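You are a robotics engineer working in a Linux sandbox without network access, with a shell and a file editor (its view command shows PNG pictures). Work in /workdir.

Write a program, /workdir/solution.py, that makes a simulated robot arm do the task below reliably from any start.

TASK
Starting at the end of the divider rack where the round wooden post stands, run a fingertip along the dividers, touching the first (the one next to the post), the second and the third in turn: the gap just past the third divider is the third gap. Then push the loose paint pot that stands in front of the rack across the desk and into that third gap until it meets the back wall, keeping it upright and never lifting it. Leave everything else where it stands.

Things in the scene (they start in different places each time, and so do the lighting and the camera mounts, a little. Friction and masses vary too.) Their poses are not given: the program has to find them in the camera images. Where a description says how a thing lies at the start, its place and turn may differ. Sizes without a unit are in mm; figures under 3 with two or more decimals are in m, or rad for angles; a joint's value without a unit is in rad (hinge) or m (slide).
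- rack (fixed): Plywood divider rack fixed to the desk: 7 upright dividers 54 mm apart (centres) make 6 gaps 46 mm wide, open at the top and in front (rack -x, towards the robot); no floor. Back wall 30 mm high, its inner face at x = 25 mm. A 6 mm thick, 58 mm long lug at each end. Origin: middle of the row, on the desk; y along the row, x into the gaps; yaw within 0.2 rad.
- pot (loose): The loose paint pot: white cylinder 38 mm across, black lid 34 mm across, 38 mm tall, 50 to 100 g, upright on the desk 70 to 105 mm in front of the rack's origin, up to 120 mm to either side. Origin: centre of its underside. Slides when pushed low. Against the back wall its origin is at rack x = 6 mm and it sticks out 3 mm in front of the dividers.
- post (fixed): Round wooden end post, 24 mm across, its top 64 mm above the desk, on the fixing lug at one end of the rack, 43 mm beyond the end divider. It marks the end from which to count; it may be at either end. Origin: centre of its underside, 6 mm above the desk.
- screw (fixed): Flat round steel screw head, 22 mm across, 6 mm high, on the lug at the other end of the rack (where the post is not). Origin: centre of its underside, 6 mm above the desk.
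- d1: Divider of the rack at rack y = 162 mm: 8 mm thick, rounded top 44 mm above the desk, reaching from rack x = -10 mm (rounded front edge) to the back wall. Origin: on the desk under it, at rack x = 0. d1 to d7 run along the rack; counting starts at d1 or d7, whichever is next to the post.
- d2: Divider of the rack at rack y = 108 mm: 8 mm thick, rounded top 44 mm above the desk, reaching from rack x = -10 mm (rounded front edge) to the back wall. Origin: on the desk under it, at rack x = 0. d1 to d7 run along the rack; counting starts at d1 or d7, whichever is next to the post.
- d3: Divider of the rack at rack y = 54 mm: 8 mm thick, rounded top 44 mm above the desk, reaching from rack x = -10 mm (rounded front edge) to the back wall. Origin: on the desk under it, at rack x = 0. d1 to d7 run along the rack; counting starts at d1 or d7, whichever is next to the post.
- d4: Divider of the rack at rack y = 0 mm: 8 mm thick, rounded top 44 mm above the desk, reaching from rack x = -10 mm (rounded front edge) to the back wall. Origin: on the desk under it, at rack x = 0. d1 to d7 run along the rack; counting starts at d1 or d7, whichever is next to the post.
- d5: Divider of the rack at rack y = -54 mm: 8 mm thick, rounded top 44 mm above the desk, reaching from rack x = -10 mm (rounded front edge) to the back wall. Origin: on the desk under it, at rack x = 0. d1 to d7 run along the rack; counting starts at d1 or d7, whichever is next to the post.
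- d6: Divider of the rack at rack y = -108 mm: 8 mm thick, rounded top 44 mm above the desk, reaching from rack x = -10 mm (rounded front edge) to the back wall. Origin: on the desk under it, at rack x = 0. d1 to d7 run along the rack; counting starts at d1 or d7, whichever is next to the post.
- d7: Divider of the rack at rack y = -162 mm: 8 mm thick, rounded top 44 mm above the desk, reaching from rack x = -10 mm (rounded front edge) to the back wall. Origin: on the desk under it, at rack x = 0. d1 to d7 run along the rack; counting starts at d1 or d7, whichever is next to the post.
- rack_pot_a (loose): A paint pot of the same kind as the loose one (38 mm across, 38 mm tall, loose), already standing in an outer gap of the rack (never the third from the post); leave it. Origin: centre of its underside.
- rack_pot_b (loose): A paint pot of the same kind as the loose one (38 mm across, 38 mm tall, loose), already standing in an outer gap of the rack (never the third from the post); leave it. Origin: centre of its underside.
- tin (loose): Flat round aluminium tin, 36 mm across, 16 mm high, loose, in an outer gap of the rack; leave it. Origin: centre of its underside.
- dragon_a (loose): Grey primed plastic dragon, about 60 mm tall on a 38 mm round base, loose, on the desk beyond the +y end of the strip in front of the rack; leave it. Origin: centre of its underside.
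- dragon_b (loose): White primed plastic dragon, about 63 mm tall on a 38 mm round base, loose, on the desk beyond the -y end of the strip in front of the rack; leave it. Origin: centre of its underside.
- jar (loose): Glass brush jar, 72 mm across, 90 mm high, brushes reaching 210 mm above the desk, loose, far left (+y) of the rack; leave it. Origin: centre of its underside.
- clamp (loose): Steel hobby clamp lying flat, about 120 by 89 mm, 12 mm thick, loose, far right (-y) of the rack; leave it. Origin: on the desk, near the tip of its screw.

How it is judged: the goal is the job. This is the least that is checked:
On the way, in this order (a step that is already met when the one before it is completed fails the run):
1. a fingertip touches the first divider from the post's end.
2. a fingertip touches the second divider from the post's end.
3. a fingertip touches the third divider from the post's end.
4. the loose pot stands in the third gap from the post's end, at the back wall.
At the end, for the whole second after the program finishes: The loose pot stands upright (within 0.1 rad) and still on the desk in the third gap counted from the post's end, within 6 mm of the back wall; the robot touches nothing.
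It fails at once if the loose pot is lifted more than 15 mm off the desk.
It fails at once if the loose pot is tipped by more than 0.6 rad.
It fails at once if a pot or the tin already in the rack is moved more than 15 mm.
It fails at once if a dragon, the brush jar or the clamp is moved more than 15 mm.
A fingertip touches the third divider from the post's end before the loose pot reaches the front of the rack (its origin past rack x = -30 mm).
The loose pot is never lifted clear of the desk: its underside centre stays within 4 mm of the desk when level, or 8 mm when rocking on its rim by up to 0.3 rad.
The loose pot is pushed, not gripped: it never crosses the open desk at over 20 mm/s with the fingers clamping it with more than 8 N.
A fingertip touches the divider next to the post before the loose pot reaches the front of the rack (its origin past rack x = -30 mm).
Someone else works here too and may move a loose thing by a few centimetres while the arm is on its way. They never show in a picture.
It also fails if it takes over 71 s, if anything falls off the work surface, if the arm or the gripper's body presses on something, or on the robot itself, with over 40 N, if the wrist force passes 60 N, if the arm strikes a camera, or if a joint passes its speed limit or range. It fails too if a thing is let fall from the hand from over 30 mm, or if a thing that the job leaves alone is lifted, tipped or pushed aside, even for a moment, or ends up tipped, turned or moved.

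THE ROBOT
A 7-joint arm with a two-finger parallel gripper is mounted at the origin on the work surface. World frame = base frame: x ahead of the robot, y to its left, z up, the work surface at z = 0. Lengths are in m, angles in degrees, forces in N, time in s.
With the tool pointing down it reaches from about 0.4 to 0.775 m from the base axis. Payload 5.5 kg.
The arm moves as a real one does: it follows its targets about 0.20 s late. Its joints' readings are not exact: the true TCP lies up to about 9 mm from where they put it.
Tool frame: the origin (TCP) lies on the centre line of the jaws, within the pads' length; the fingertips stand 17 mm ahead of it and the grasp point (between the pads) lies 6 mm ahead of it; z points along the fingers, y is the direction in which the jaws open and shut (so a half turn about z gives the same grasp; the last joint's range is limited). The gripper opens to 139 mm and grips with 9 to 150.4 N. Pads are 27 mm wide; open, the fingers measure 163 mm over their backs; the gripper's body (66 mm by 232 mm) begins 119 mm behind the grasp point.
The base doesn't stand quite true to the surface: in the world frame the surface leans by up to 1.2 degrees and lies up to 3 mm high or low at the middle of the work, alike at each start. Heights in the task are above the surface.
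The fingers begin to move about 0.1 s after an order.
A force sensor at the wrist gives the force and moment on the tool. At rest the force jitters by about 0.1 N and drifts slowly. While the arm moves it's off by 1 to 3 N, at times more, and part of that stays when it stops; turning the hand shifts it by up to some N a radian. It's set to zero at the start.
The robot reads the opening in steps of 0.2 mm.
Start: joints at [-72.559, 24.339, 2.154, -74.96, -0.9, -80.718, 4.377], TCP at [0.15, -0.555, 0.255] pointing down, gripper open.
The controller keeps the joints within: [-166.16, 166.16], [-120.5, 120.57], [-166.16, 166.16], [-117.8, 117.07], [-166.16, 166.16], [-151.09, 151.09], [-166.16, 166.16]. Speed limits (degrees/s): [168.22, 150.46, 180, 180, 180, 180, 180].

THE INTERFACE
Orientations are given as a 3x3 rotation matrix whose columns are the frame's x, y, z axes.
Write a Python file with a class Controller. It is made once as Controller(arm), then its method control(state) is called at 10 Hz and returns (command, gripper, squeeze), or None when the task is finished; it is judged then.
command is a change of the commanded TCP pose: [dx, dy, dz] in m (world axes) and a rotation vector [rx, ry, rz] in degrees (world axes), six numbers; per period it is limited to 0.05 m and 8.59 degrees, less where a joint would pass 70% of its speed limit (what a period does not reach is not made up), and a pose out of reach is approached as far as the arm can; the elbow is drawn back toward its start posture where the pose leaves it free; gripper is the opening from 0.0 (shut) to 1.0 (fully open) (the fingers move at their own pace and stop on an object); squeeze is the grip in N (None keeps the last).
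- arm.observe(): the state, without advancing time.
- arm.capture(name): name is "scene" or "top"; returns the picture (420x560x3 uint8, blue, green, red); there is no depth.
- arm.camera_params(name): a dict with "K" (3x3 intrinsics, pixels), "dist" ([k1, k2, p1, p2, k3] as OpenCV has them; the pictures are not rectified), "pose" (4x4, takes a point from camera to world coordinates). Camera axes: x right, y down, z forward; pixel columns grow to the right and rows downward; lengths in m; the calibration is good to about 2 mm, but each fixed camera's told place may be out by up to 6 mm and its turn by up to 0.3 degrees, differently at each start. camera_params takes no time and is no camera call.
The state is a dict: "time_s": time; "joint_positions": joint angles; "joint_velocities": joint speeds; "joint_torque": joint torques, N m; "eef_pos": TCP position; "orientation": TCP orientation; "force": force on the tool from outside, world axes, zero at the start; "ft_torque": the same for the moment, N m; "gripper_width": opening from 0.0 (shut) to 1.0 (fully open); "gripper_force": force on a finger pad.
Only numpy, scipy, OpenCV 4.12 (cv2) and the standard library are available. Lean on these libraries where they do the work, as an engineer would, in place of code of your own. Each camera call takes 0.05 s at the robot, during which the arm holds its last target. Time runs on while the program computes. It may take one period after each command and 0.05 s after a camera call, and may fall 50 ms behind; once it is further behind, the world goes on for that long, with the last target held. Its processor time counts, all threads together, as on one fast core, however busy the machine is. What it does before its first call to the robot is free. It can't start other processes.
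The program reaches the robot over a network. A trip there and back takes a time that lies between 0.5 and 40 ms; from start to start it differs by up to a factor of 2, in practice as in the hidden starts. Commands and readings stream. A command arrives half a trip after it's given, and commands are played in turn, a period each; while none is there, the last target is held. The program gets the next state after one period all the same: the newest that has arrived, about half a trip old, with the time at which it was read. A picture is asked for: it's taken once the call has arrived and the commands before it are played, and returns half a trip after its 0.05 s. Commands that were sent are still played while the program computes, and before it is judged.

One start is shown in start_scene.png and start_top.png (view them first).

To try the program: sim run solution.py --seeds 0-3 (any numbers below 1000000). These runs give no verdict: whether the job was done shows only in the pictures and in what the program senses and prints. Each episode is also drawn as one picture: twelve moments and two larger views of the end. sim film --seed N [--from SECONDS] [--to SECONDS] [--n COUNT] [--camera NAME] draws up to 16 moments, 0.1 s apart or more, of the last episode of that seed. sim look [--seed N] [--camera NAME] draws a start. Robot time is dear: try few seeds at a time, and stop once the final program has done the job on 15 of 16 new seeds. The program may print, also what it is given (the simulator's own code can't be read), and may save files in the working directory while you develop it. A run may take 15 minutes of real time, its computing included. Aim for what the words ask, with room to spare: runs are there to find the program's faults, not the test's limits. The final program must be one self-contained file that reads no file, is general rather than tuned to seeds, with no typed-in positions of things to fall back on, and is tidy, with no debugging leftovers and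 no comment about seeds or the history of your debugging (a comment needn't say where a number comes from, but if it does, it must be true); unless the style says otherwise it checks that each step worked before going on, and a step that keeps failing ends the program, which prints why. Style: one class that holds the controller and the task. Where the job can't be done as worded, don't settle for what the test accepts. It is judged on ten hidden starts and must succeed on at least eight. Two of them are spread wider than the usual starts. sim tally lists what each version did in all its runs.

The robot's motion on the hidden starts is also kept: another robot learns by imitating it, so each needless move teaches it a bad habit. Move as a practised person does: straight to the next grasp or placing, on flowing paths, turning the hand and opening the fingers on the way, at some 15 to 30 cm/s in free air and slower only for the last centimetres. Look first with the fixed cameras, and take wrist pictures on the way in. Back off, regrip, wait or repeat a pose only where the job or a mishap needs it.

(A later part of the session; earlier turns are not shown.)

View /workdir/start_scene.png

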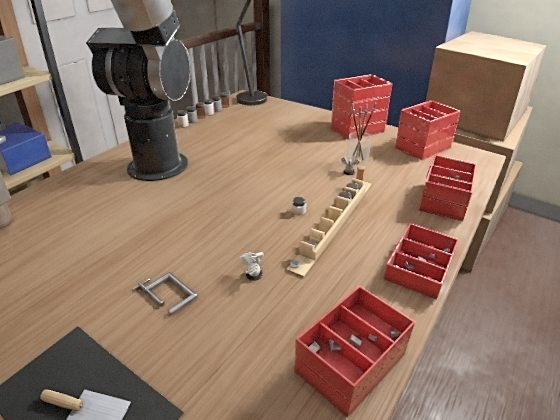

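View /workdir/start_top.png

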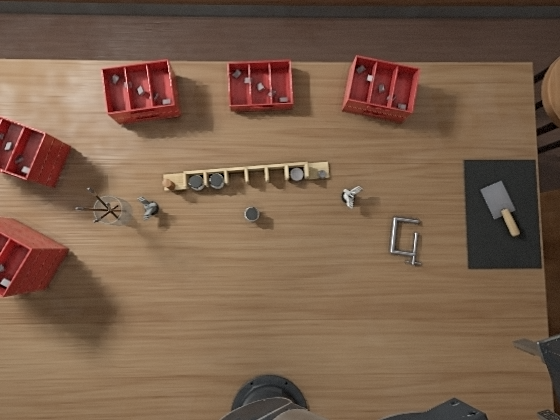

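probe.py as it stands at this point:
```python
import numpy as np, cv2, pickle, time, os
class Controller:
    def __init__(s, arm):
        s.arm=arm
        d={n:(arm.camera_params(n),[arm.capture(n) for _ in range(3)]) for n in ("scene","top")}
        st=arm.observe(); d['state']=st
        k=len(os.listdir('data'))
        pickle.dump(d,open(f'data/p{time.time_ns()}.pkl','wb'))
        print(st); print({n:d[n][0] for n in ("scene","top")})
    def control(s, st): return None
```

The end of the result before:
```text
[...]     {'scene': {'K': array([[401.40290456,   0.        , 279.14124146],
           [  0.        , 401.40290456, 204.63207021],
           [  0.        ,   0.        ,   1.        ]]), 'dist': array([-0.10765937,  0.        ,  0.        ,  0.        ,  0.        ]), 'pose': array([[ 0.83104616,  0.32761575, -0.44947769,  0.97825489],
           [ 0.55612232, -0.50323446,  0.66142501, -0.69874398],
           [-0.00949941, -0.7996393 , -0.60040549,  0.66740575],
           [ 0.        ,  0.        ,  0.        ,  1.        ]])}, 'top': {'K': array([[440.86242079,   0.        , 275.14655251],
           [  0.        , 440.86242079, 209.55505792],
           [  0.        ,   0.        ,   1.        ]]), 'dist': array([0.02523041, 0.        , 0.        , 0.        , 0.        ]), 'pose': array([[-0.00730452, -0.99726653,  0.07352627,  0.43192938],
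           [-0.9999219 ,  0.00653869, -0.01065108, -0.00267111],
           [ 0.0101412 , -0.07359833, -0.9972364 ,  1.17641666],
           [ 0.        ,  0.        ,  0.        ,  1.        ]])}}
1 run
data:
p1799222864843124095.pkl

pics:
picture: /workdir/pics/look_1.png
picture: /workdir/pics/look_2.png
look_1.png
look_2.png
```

```bash
cd /workdir; cat > v.py <<'E'
import pickle,glob,cv2,numpy as np
d=pickle.load(open(sorted(glob.glob('data/p*.pkl'))[0],'rb'))
t=d['top'][1]; s=d['scene'][1]
print(np.std(t[0].astype(float)-t[1]))
a=cv2.resize(t[0][130:260,120:400],None,fx=5,fy=5,interpolation=cv2.INTER_CUBIC)
b=cv2.resize(s[0][140:300,180:460],None,fx=5,fy=5,interpolation=cv2.INTER_CUBIC)
cv2.imwrite('z.png',np.vstack([a,b]))
E
python3 v.py; python3 -c "import cv2;print(cv2.imread('pics/look_1.png').shape)"
```

View /workdir/z.png

View /workdir/pics/look_1.png

```text
2.472043328538612
(420, 560, 3)
```

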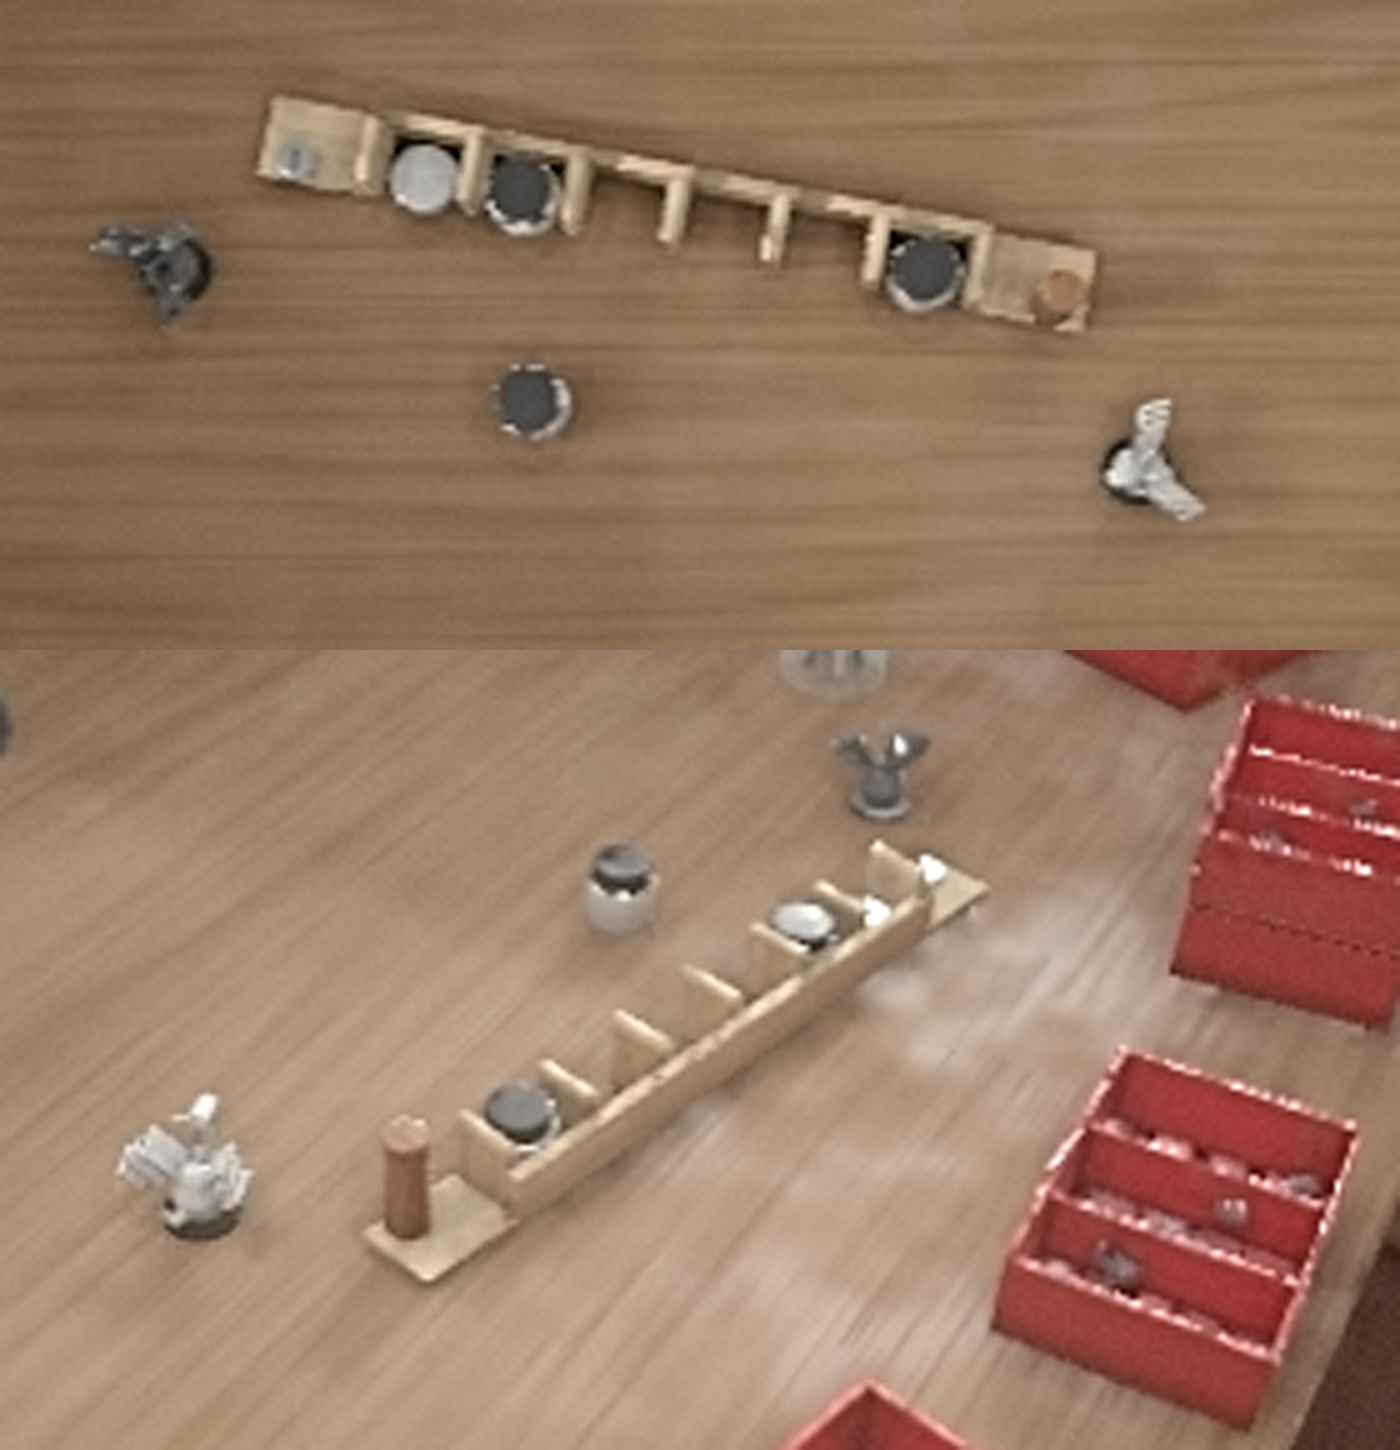

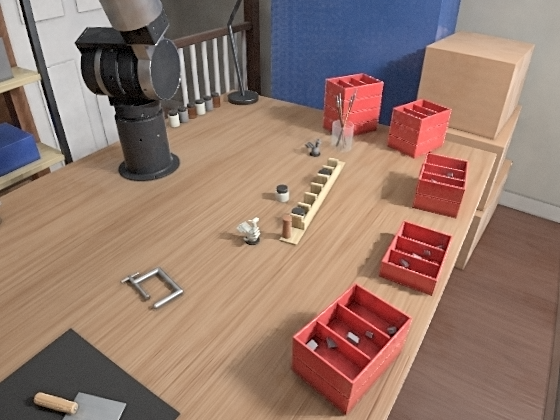

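```bash
cd /workdir; sed -i 's/print(st);.*/pass/; s/range(3)/range(2)/' probe.py; sim run probe.py --seeds 1-11 | grep -c ran; cat > v.py <<'E'
import pickle,glob,cv2,numpy as np
T=[];S=[]
for f in sorted(glob.glob('data/p*.pkl')):
    d=pickle.load(open(f,'rb'))
    T.append(d['top'][1][0][90:280,60:440]); S.append(d['scene'][1][0][110:320,180:460])
    print(d['top'][0]['pose'][:3,3].round(3),d['scene'][0]['pose'][:3,3].round(3),d['top'][0]['K'][0,0],d['state']['eef_pos'].round(4))
g=lambda L,n:np.vstack([np.hstack(L[i:i+n]) for i in range(0,len(L),n)])
cv2.imwrite('z.png',cv2.resize(g(T,3),None,fx=1.6,fy=1.6,interpolation=cv2.INTER_CUBIC))
cv2.imwrite('z2.png',cv2.resize(g(S,4),None,fx=1.6,fy=1.6,interpolation=cv2.INTER_CUBIC))
E
python3 v.py
```

View /workdir/z.png

View /workdir/z2.png

```text
11
[ 0.432 -0.003  1.176] [ 0.978 -0.699  0.667] 440.86242078694494 [ 0.1505 -0.5546  0.2552]
[0.415 0.008 1.198] [ 0.981 -0.72   0.629] 440.86242078694494 [ 0.1504 -0.5546  0.2552]
[0.426 0.025 1.203] [ 0.997 -0.693  0.653] 440.86242078694494 [ 0.1505 -0.5546  0.2552]
[0.439 0.008 1.204] [ 0.997 -0.708  0.654] 440.86242078694494 [ 0.1505 -0.5546  0.2552]
[ 0.416 -0.005  1.201] [ 0.994 -0.683  0.654] 440.86242078694494 [ 0.1505 -0.5546  0.2552]
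[0.424 0.02  1.188] [ 0.984 -0.711  0.653] 440.86242078694494 [ 0.1505 -0.5546  0.2552]
[ 0.452 -0.006  1.191] [ 0.98  -0.705  0.66 ] 440.86242078694494 [ 0.1505 -0.5546  0.2552]
[0.447 0.016 1.193] [ 1.011 -0.7    0.628] 440.86242078694494 [ 0.1505 -0.5546  0.2552]
[ 4.110e-01 -1.000e-03  1.182e+00] [ 0.972 -0.716  0.629] 440.86242078694494 [ 0.1505 -0.5546  0.2553]
[0.422 0.    1.208] [ 0.973 -0.682  0.652] 440.86242078694494 [ 0.1504 -0.5546  0.2552]
[0.425 0.007 1.202] [ 0.986 -0.692  0.64 ] 440.86242078694494 [ 0.1504 -0.5546  0.2552]
[ 0.451 -0.002  1.208] [ 0.981 -0.694  0.651] 440.86242078694494 [ 0.1505 -0.5546  0.2552]
```

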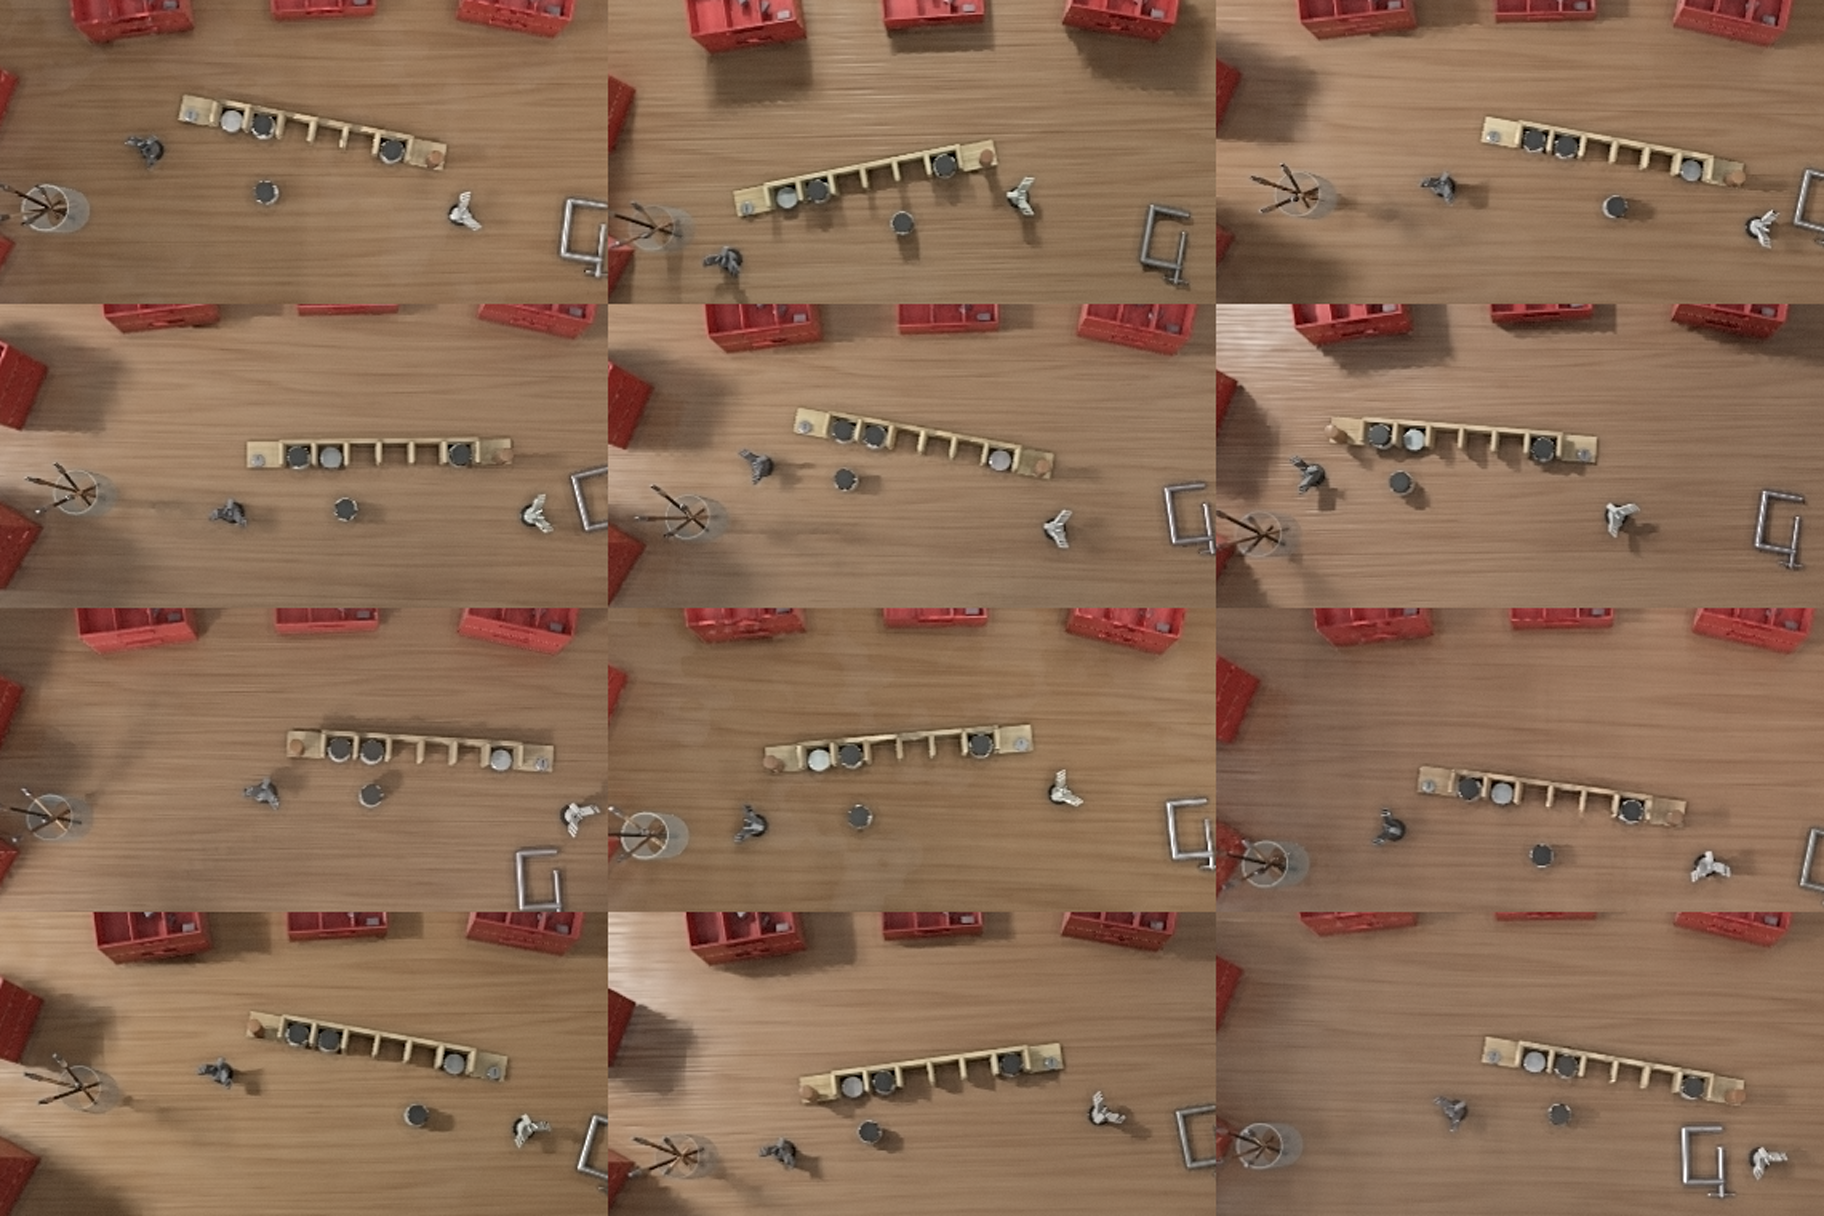

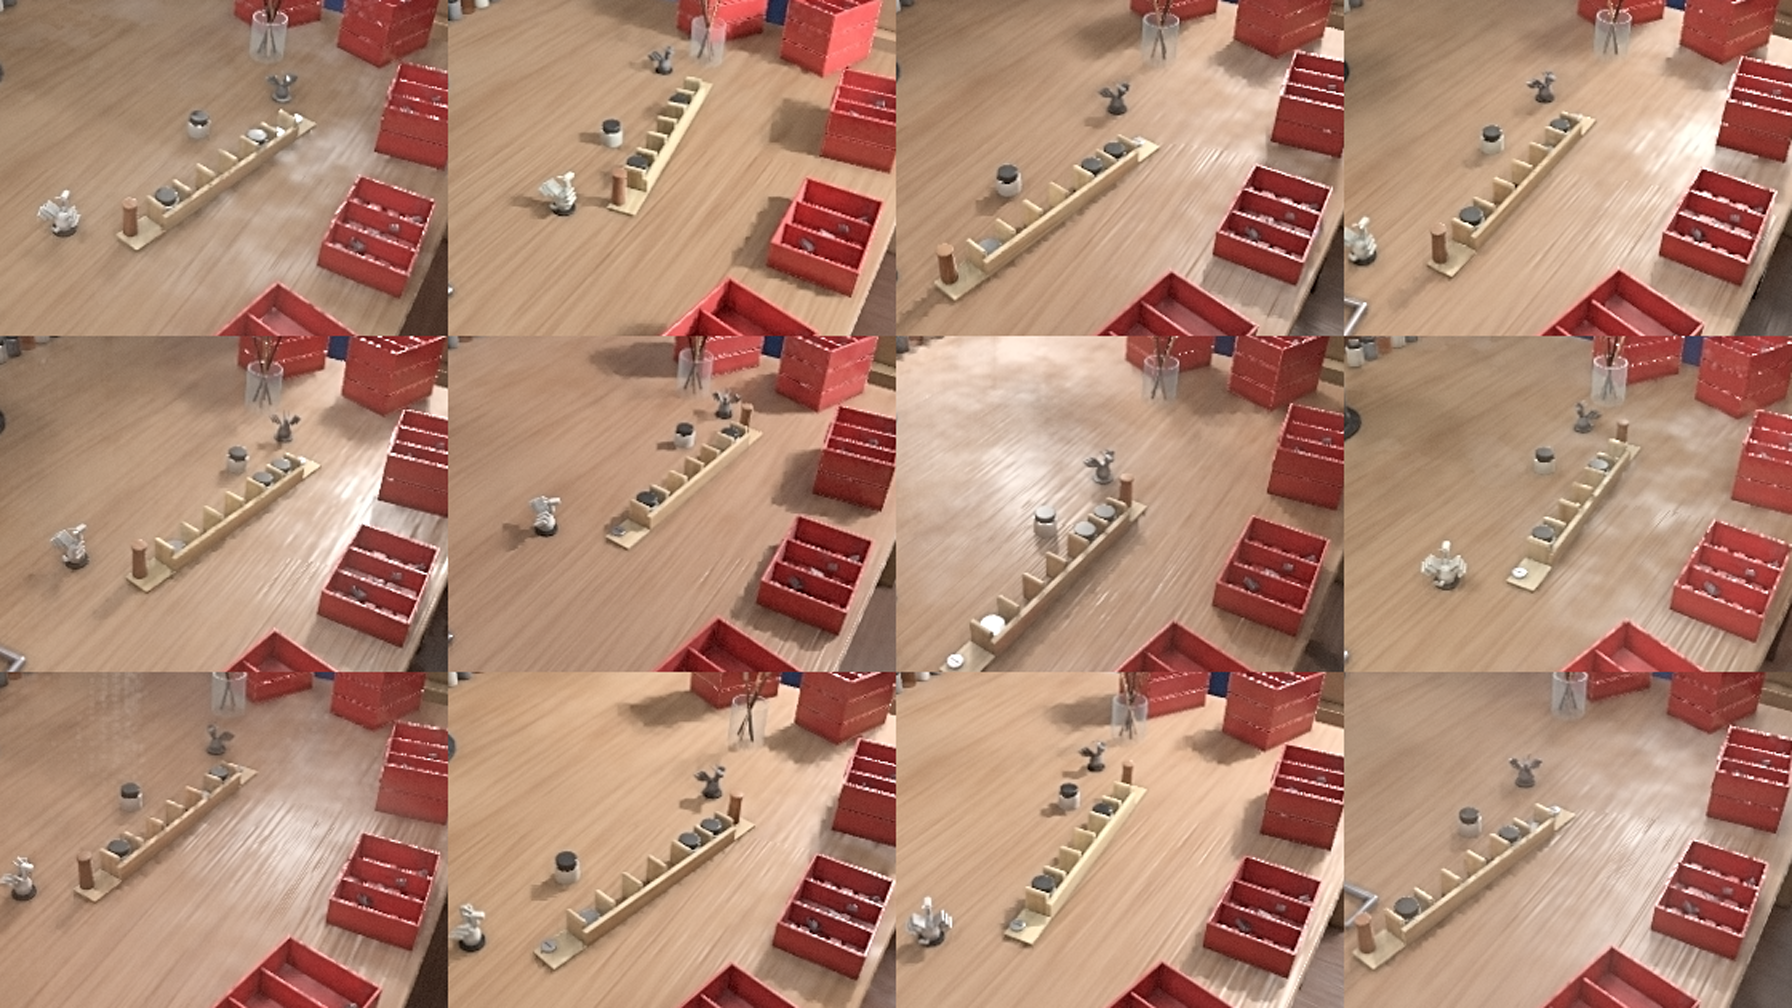

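```bash
cd /workdir; cat > v.py <<'E'
import pickle,glob,cv2,numpy as np
T=[];S=[]
def feat(im):
    l=np.log(im.astype(np.float32)+8); b,g,r=l[...,0],l[...,1],l[...,2]
    y=(g-b)*0.8-(r-g)
    y=y-cv2.medianBlur(np.clip(y*300+128,0,255).astype(np.uint8),41)/300.+128/300
    s=(r-b)
    return np.clip(y*600+100,0,255).astype(np.uint8), np.clip(s*300+30,0,255).astype(np.uint8)
for f in sorted(glob.glob('data/p*.pkl'))[:8]:
    d=pickle.load(open(f,'rb'))
    T.append(np.hstack([x[130:270,120:420] for x in feat(d['top'][1][0])])); S.append(np.hstack([x[130:320,180:420] for x in feat(d['scene'][1][0])]))
g=lambda L,n:np.vstack([np.hstack(L[i:i+n]) for i in range(0,len(L),n)])
cv2.imwrite('z.png',cv2.resize(g(T,2),None,fx=1.6,fy=1.6,interpolation=cv2.INTER_CUBIC))
cv2.imwrite('z2.png',cv2.resize(g(S,2),None,fx=1.8,fy=1.8,interpolation=cv2.INTER_CUBIC))
E
python3 v.py
```

View /workdir/z.png

View /workdir/z2.png

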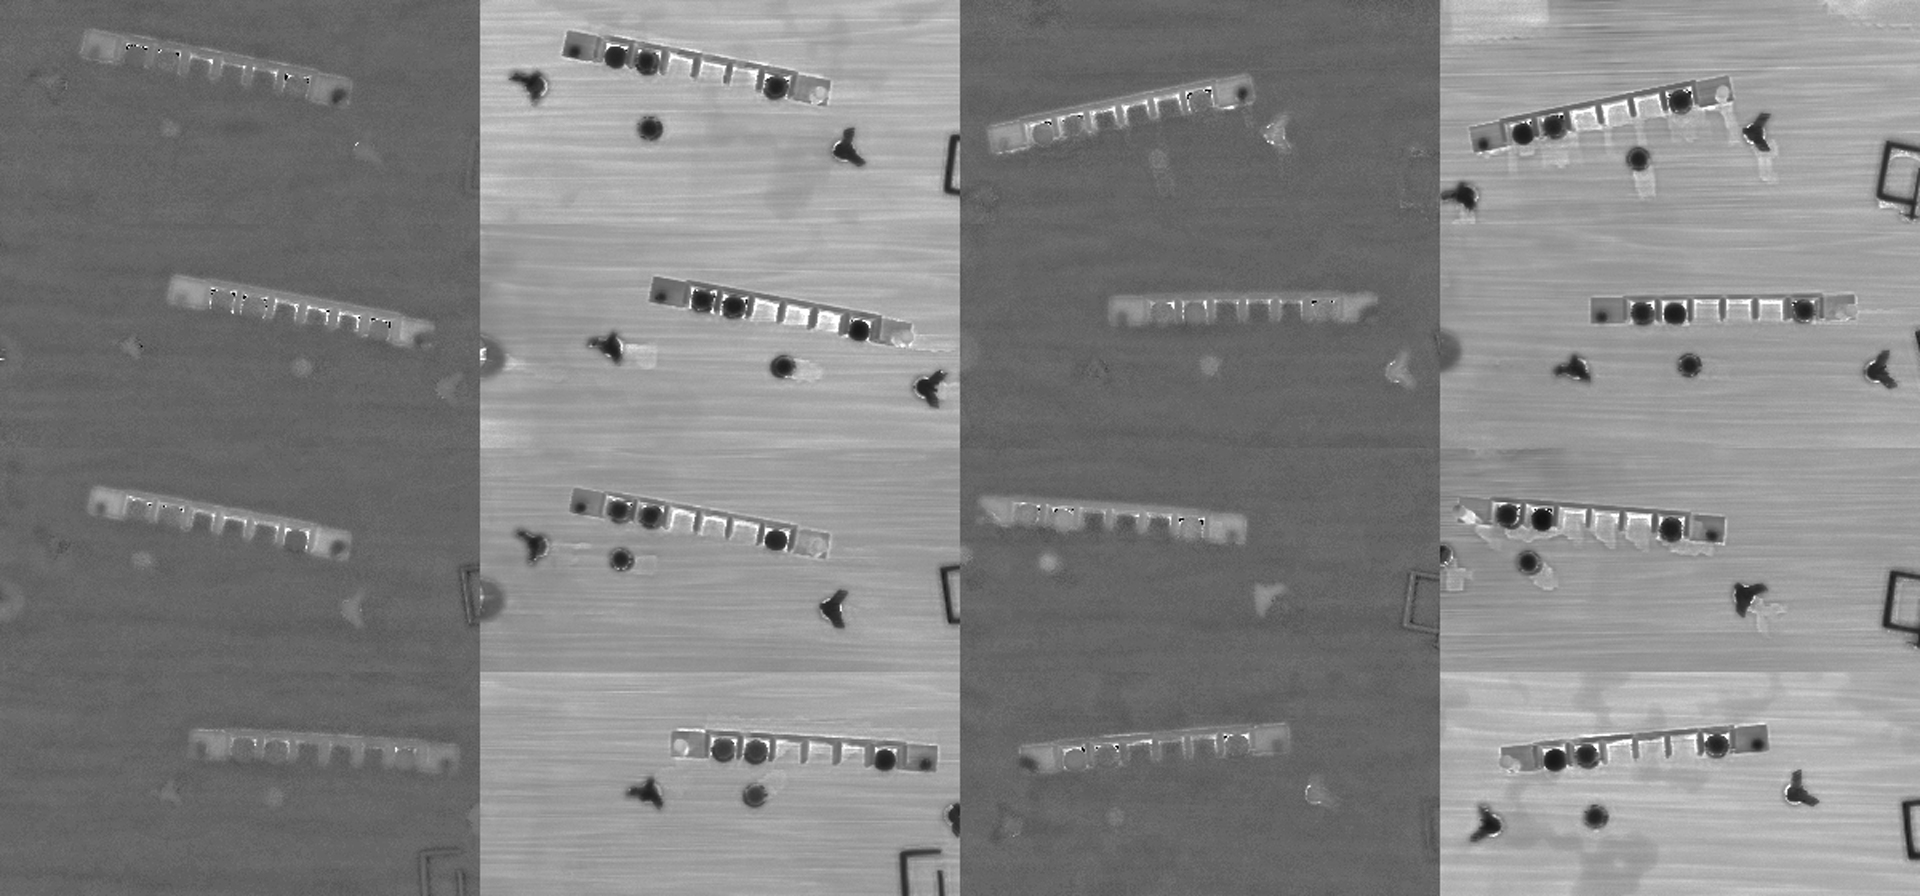

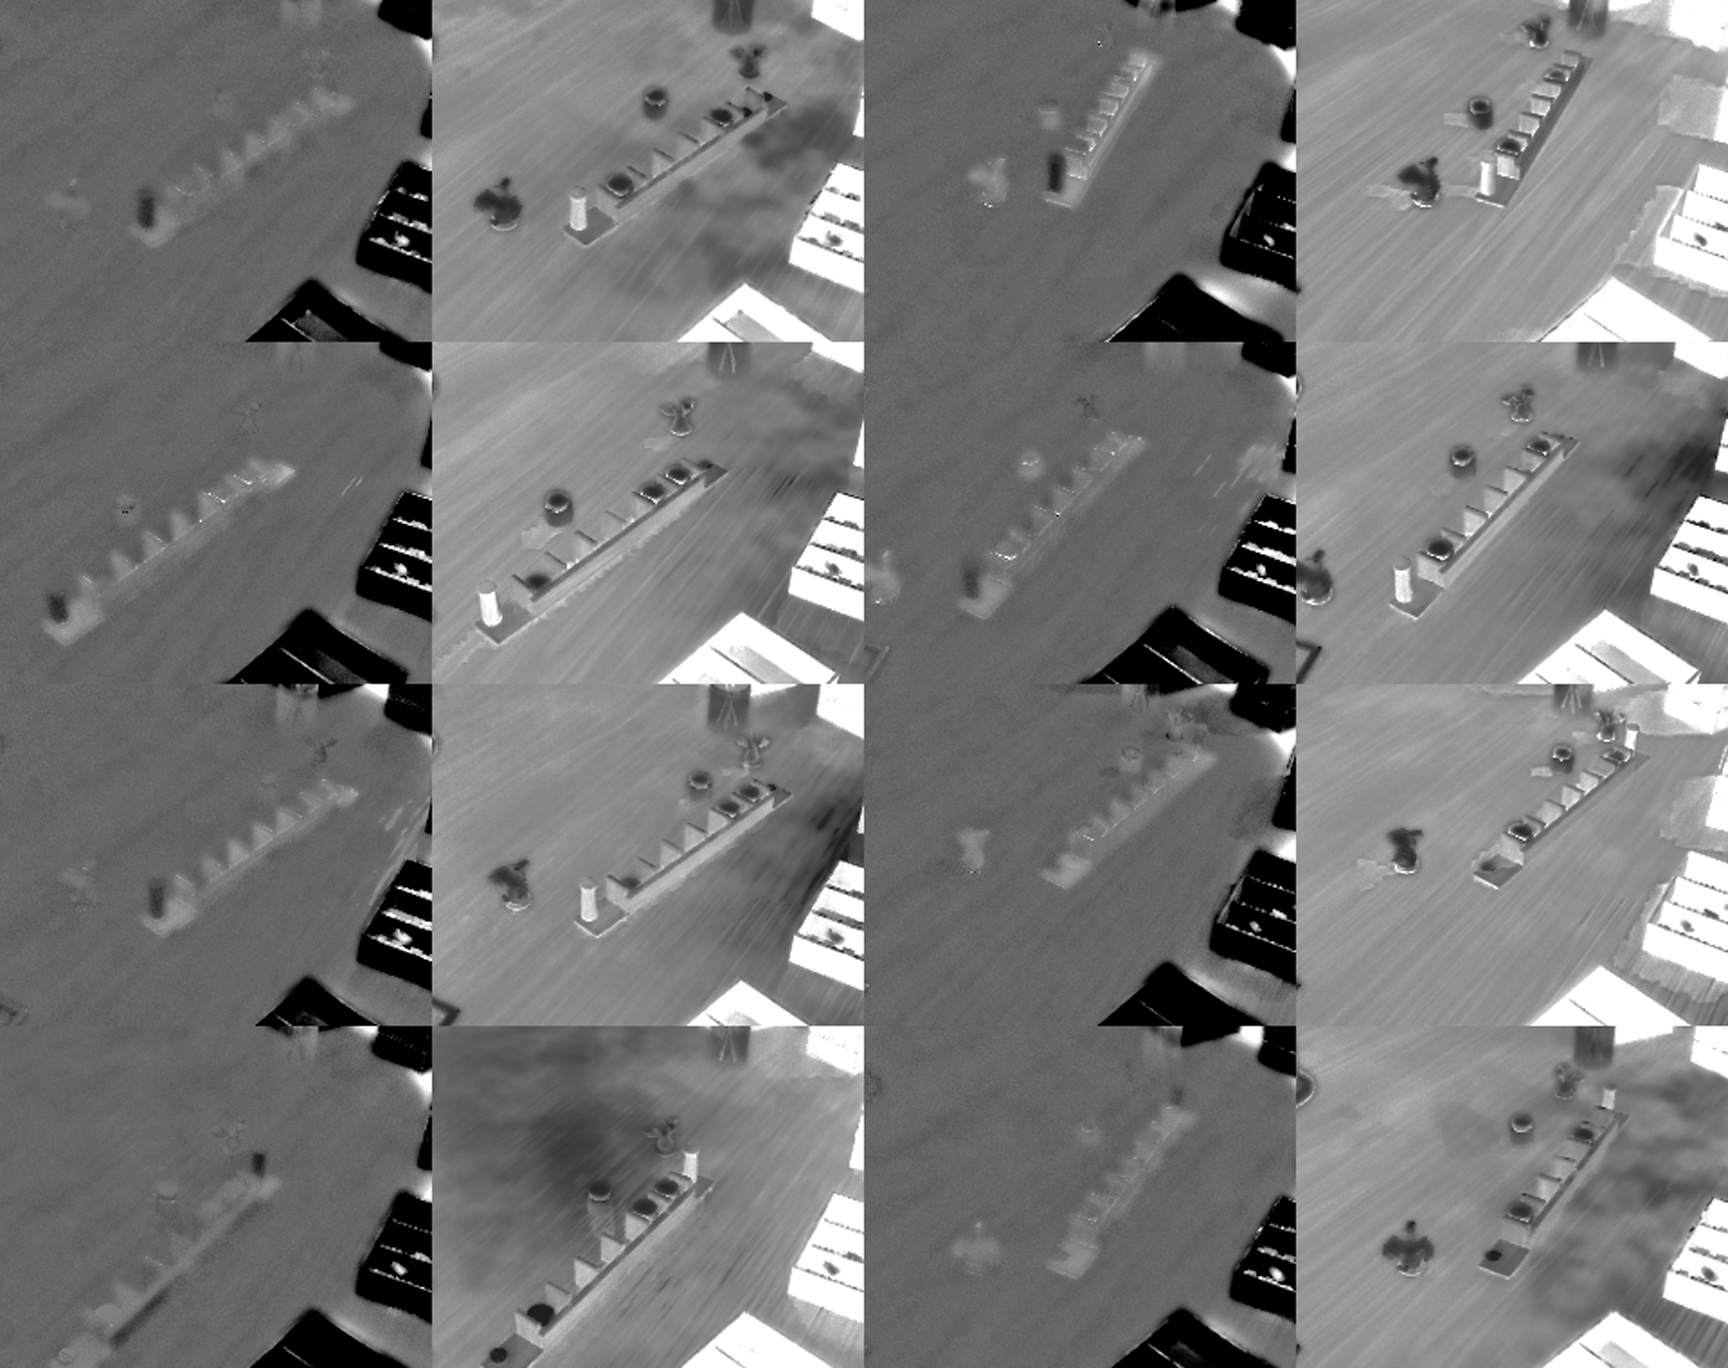

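```bash
cd /workdir; cat > per.py <<'E'
import pickle,glob,cv2,numpy as np,time
from scipy import ndimage, optimize
def project(c,P):
    P=np.asarray(P,float); T=c['pose']; q=(P-T[:3,3])@T[:3,:3]
    n=q[...,:2]/q[...,2:]; r2=(n**2).sum(-1,keepdims=True)
    n=n*(1+c['dist'][0]*r2)
    return n*np.diag(c['K'])[:2]+c['K'][:2,2]
def sample(im,uv,interp=cv2.INTER_LINEAR):
    return cv2.remap(im,uv.astype(np.float32),None,interp,borderMode=cv2.BORDER_REPLICATE)
def w(pose,P):
    P=np.asarray(P,float); c,s=np.cos(pose[2]),np.sin(pose[2])
    return P@np.array([[c,s,0],[-s,c,0],[0,0,1]])+[pose[0],pose[1],pose[3] if len(pose)>3 else 0]
def grid(xs,ys,z):
    X,Y=np.meshgrid(xs,ys,indexing='ij'); return np.stack([X,Y,np.full_like(X,z)],-1)
def coarse(c,im):
    b,g,r=cv2.split(np.log(im.astype(np.float32)+8))
    y=0.8*(g-b)-(r-g)
    st=.003
    xs,ys=np.arange(.3,.85,st),np.arange(-.5,.5,st)
    m=sample(y,project(c,grid(xs,ys,.02))); m=np.clip(m-np.median(m),0,.08)
    best=(-1,)
    k=grid(np.arange(-35,36)*st,np.arange(-88,89)*st,0)
    for a in np.arange(-.4,.41,.025):
        q=np.abs(w((0,0,-a),k)-[.011,0,0])
        t=((q[...,0]<.022)&(q[...,1]<.224)).astype(np.float32)
        s=cv2.matchTemplate(m,t,cv2.TM_CCOEFF_NORMED)
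        i,j=np.unravel_index(s.argmax(),s.shape)
        if s[i,j]>best[0]: best=(s[i,j],xs[i+35],ys[j+88],a)
    return best
if __name__=='__main__':
    out=[]
    for f in sorted(glob.glob('data/p*.pkl')):
        d=pickle.load(open(f,'rb')); c,(im,*_)=d['top']
        t=time.time(); b=coarse(c,im); print(np.round(b,4),time.time()-t)
        g=grid(np.arange(.05,-.03,-.0004),np.arange(.25,-.25,-.0004),.03)
        v=sample(im,project(c,w(b[1:],g)),cv2.INTER_CUBIC)
        for y in np.arange(-3,4)*.054: cv2.line(v,(int((.25-y)/.0004),160),(int((.25-y)/.0004),200),(0,0,255))
        for x in (-.01,.025): cv2.line(v,(0,int((.05-x)/.0004)),(50,int((.05-x)/.0004)),(0,0,255))
        out.append(v)
    cv2.imwrite('z.png',np.vstack(out[:7]))
E
python3 per.py
```

View /workdir/z.png

```text
[ 0.7793  0.615   0.043  -0.175 ] 0.08402681350708008
[0.7832 0.531  0.163  0.175 ] 0.06133294105529785
[ 0.8461  0.585  -0.095  -0.15  ] 0.06599998474121094
[ 0.7813  0.564  -0.035   0.025 ] 0.06502819061279297
[ 0.8064  0.603   0.055  -0.175 ] 0.06823444366455078
[ 0.8059  0.594   0.145  -0.075 ] 0.06931114196777344
[ 0.7758  0.597  -0.143  -0.05  ] 0.0731358528137207
[0.7857 0.594  0.064  0.1   ] 0.06914830207824707
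[ 0.7513  0.51    0.025  -0.1   ] 0.0663912296295166
[ 0.747  0.606 -0.053 -0.175] 0.06910300254821777
[0.8315 0.573  0.025  0.1   ] 0.07036042213439941
[ 0.8246  0.546  -0.101  -0.125 ] 0.07497835159301758
```

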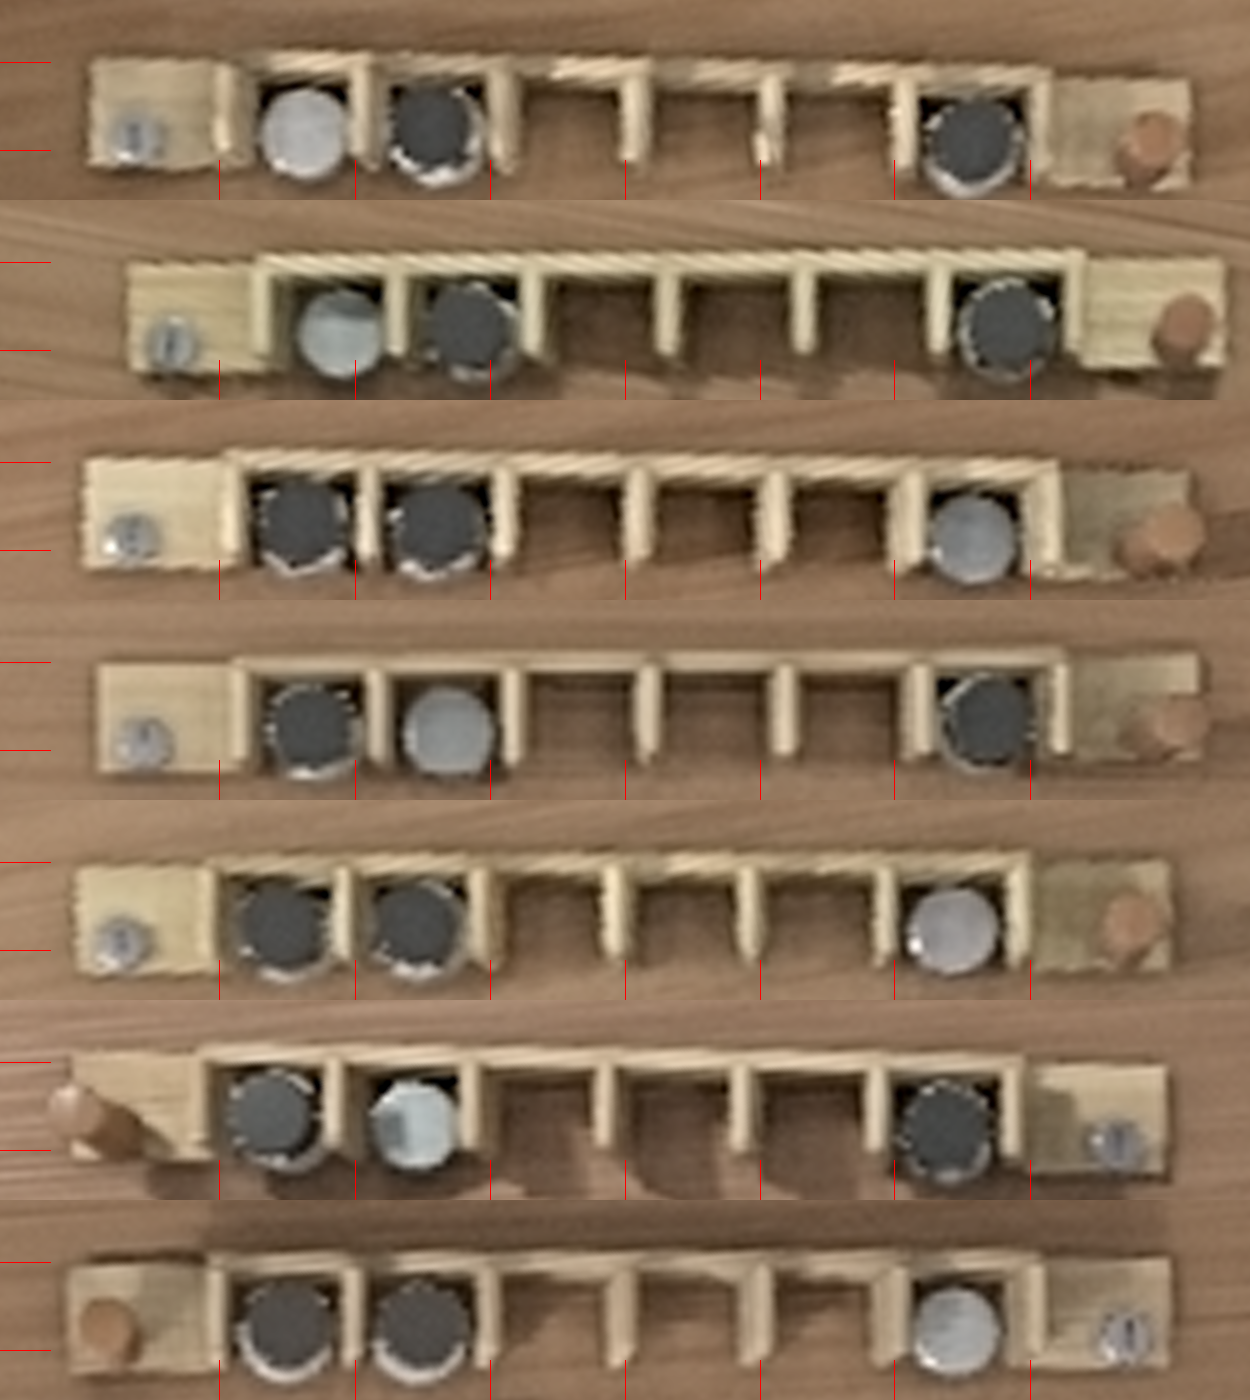

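```bash
cd /workdir; cat > per2.py <<'E'
from per import *
def ridge_pts():
    P=[(x,y,.043) for y in np.arange(-3,4)*.054 for x in np.arange(-.004,.0231,.003)]
    P+=[(.029,y,.030) for y in np.arange(-.160,.1601,.005)]
    return np.array(P)
RP=ridge_pts()
def ridge(im):
    l=np.log(cv2.cvtColor(im,cv2.COLOR_BGR2GRAY).astype(np.float32)+20)
    return np.clip(cv2.GaussianBlur(l,(0,0),.8)-cv2.GaussianBlur(l,(0,0),2.5),-.15,.15)
def fine(c,im,p0,rng=.024,ar=.04):
    R=ridge(im)
    sh=grid(np.arange(-rng,rng+1e-6,.002),np.arange(-rng,rng+1e-6,.002),0).reshape(-1,1,3)
    best=(-9,)
    for a in np.arange(-ar,ar+1e-6,.01):
        s=sample(R,project(c,w((p0[0],p0[1],p0[2]+a),RP)+sh)).mean(1)
        i=s.argmax()
        if s[i]>best[0]: best=(s[i],p0[0]+sh[i,0,0],p0[1]+sh[i,0,1],p0[2]+a)
    def f(p):
        uv=project(c,w(p,RP)); return -ndimage.map_coordinates(R,uv.T[::-1],order=1).mean()
    p=np.array(best[1:])
    r=optimize.minimize(f,p,method='Nelder-Mead',options=dict(initial_simplex=p+np.vstack([np.zeros(3),np.diag([.001,.001,.005])]),xatol=5e-5,fatol=1e-4))
    return r.x,-r.fun
if __name__=='__main__':
    out=[];o2=[]
    for f in sorted(glob.glob('data/p*.pkl')):
        d=pickle.load(open(f,'rb')); c,(im,im2,*_)=d['top']
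        b=coarse(c,im); t=time.time(); p,s=fine(c,im,b[1:]); t=time.time()-t
        p2,_=fine(c,im2,b[1:])
        cs,(ims,*_)=d['scene']; q,sq=fine(cs,ims,p,ar=.02)
        print(p.round(4),round(s,3),((p2-p)*1e3).round(1),((q-p)*1e3).round(1),round(sq,3),round(t,3))
        g=grid(np.arange(.05,-.03,-.0006),np.arange(.25,-.25,-.0006),.043)
        v=sample(im,project(c,w(p,g)),cv2.INTER_CUBIC)
        v2=sample(ims,project(cs,w(q,g)),cv2.INTER_CUBIC)
        for u in (v,v2):
          for y in np.arange(-3,4)*.054: cv2.line(u,(int((.25-y)/.0006),int(.025/.0006)),(int((.25-y)/.0006),int(.06/.0006)),(0,0,255))
        out.append(np.hstack([v,v2]))
    cv2.imwrite('z.png',np.vstack(out))
E
python3 per2.py
```

View /workdir/z.png

```text
[ 0.6076  0.0406 -0.2002] 0.14 [-0.1  0.  -1.8] [-8.7  5.   2.1] 0.129 0.127
[0.5303 0.1443 0.1807] 0.15 [-0.1  0.  -0.5] [  8.3 -13.1  -1.9] 0.136 0.121
[ 0.5787 -0.0984 -0.1627] 0.15 [ 0.  -0.5 -0. ] [-7.6  2.  -1.3] 0.141 0.124
[ 0.5601 -0.0438  0.0357] 0.146 [ 0.1  0.  -1.7] [ 1.   0.2 -4.8] 0.139 0.115
[ 0.5987  0.0595 -0.1714] 0.145 [ 0.  0. -0.] [-0.2  4.6  0.5] 0.136 0.089
[ 0.5921  0.152  -0.0903] 0.149 [-0.  -0.   0.3] [ 1.8 -5.7  5.4] 0.134 0.114
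[ 0.5927 -0.1405 -0.0469] 0.144 [ 0.2 -0.1 -1.3] [ 1.3  3.5 -6.3] 0.131 0.139
[0.586  0.0679 0.1116] 0.143 [ 0.  -0.3  0. ] [11.5 -7.4  2.8] 0.11 0.09
[ 0.5069  0.0278 -0.1068] 0.143 [-0. -0.  0.] [ 1.2  4.8 -9.2] 0.13 0.107
[ 0.6019 -0.0447 -0.1867] 0.15 [ 0.   0.  -0.3] [ 2.4 -4.7 -0.1] 0.136 0.109
[0.5676 0.0276 0.1114] 0.15 [ 0.  -0.   0.1] [-11.2   1.6  -1. ] 0.141 0.125
[ 0.5395 -0.1037 -0.1458] 0.149 [-0.  -0.  -0.2] [3.  5.4 0.1] 0.144 0.14
```

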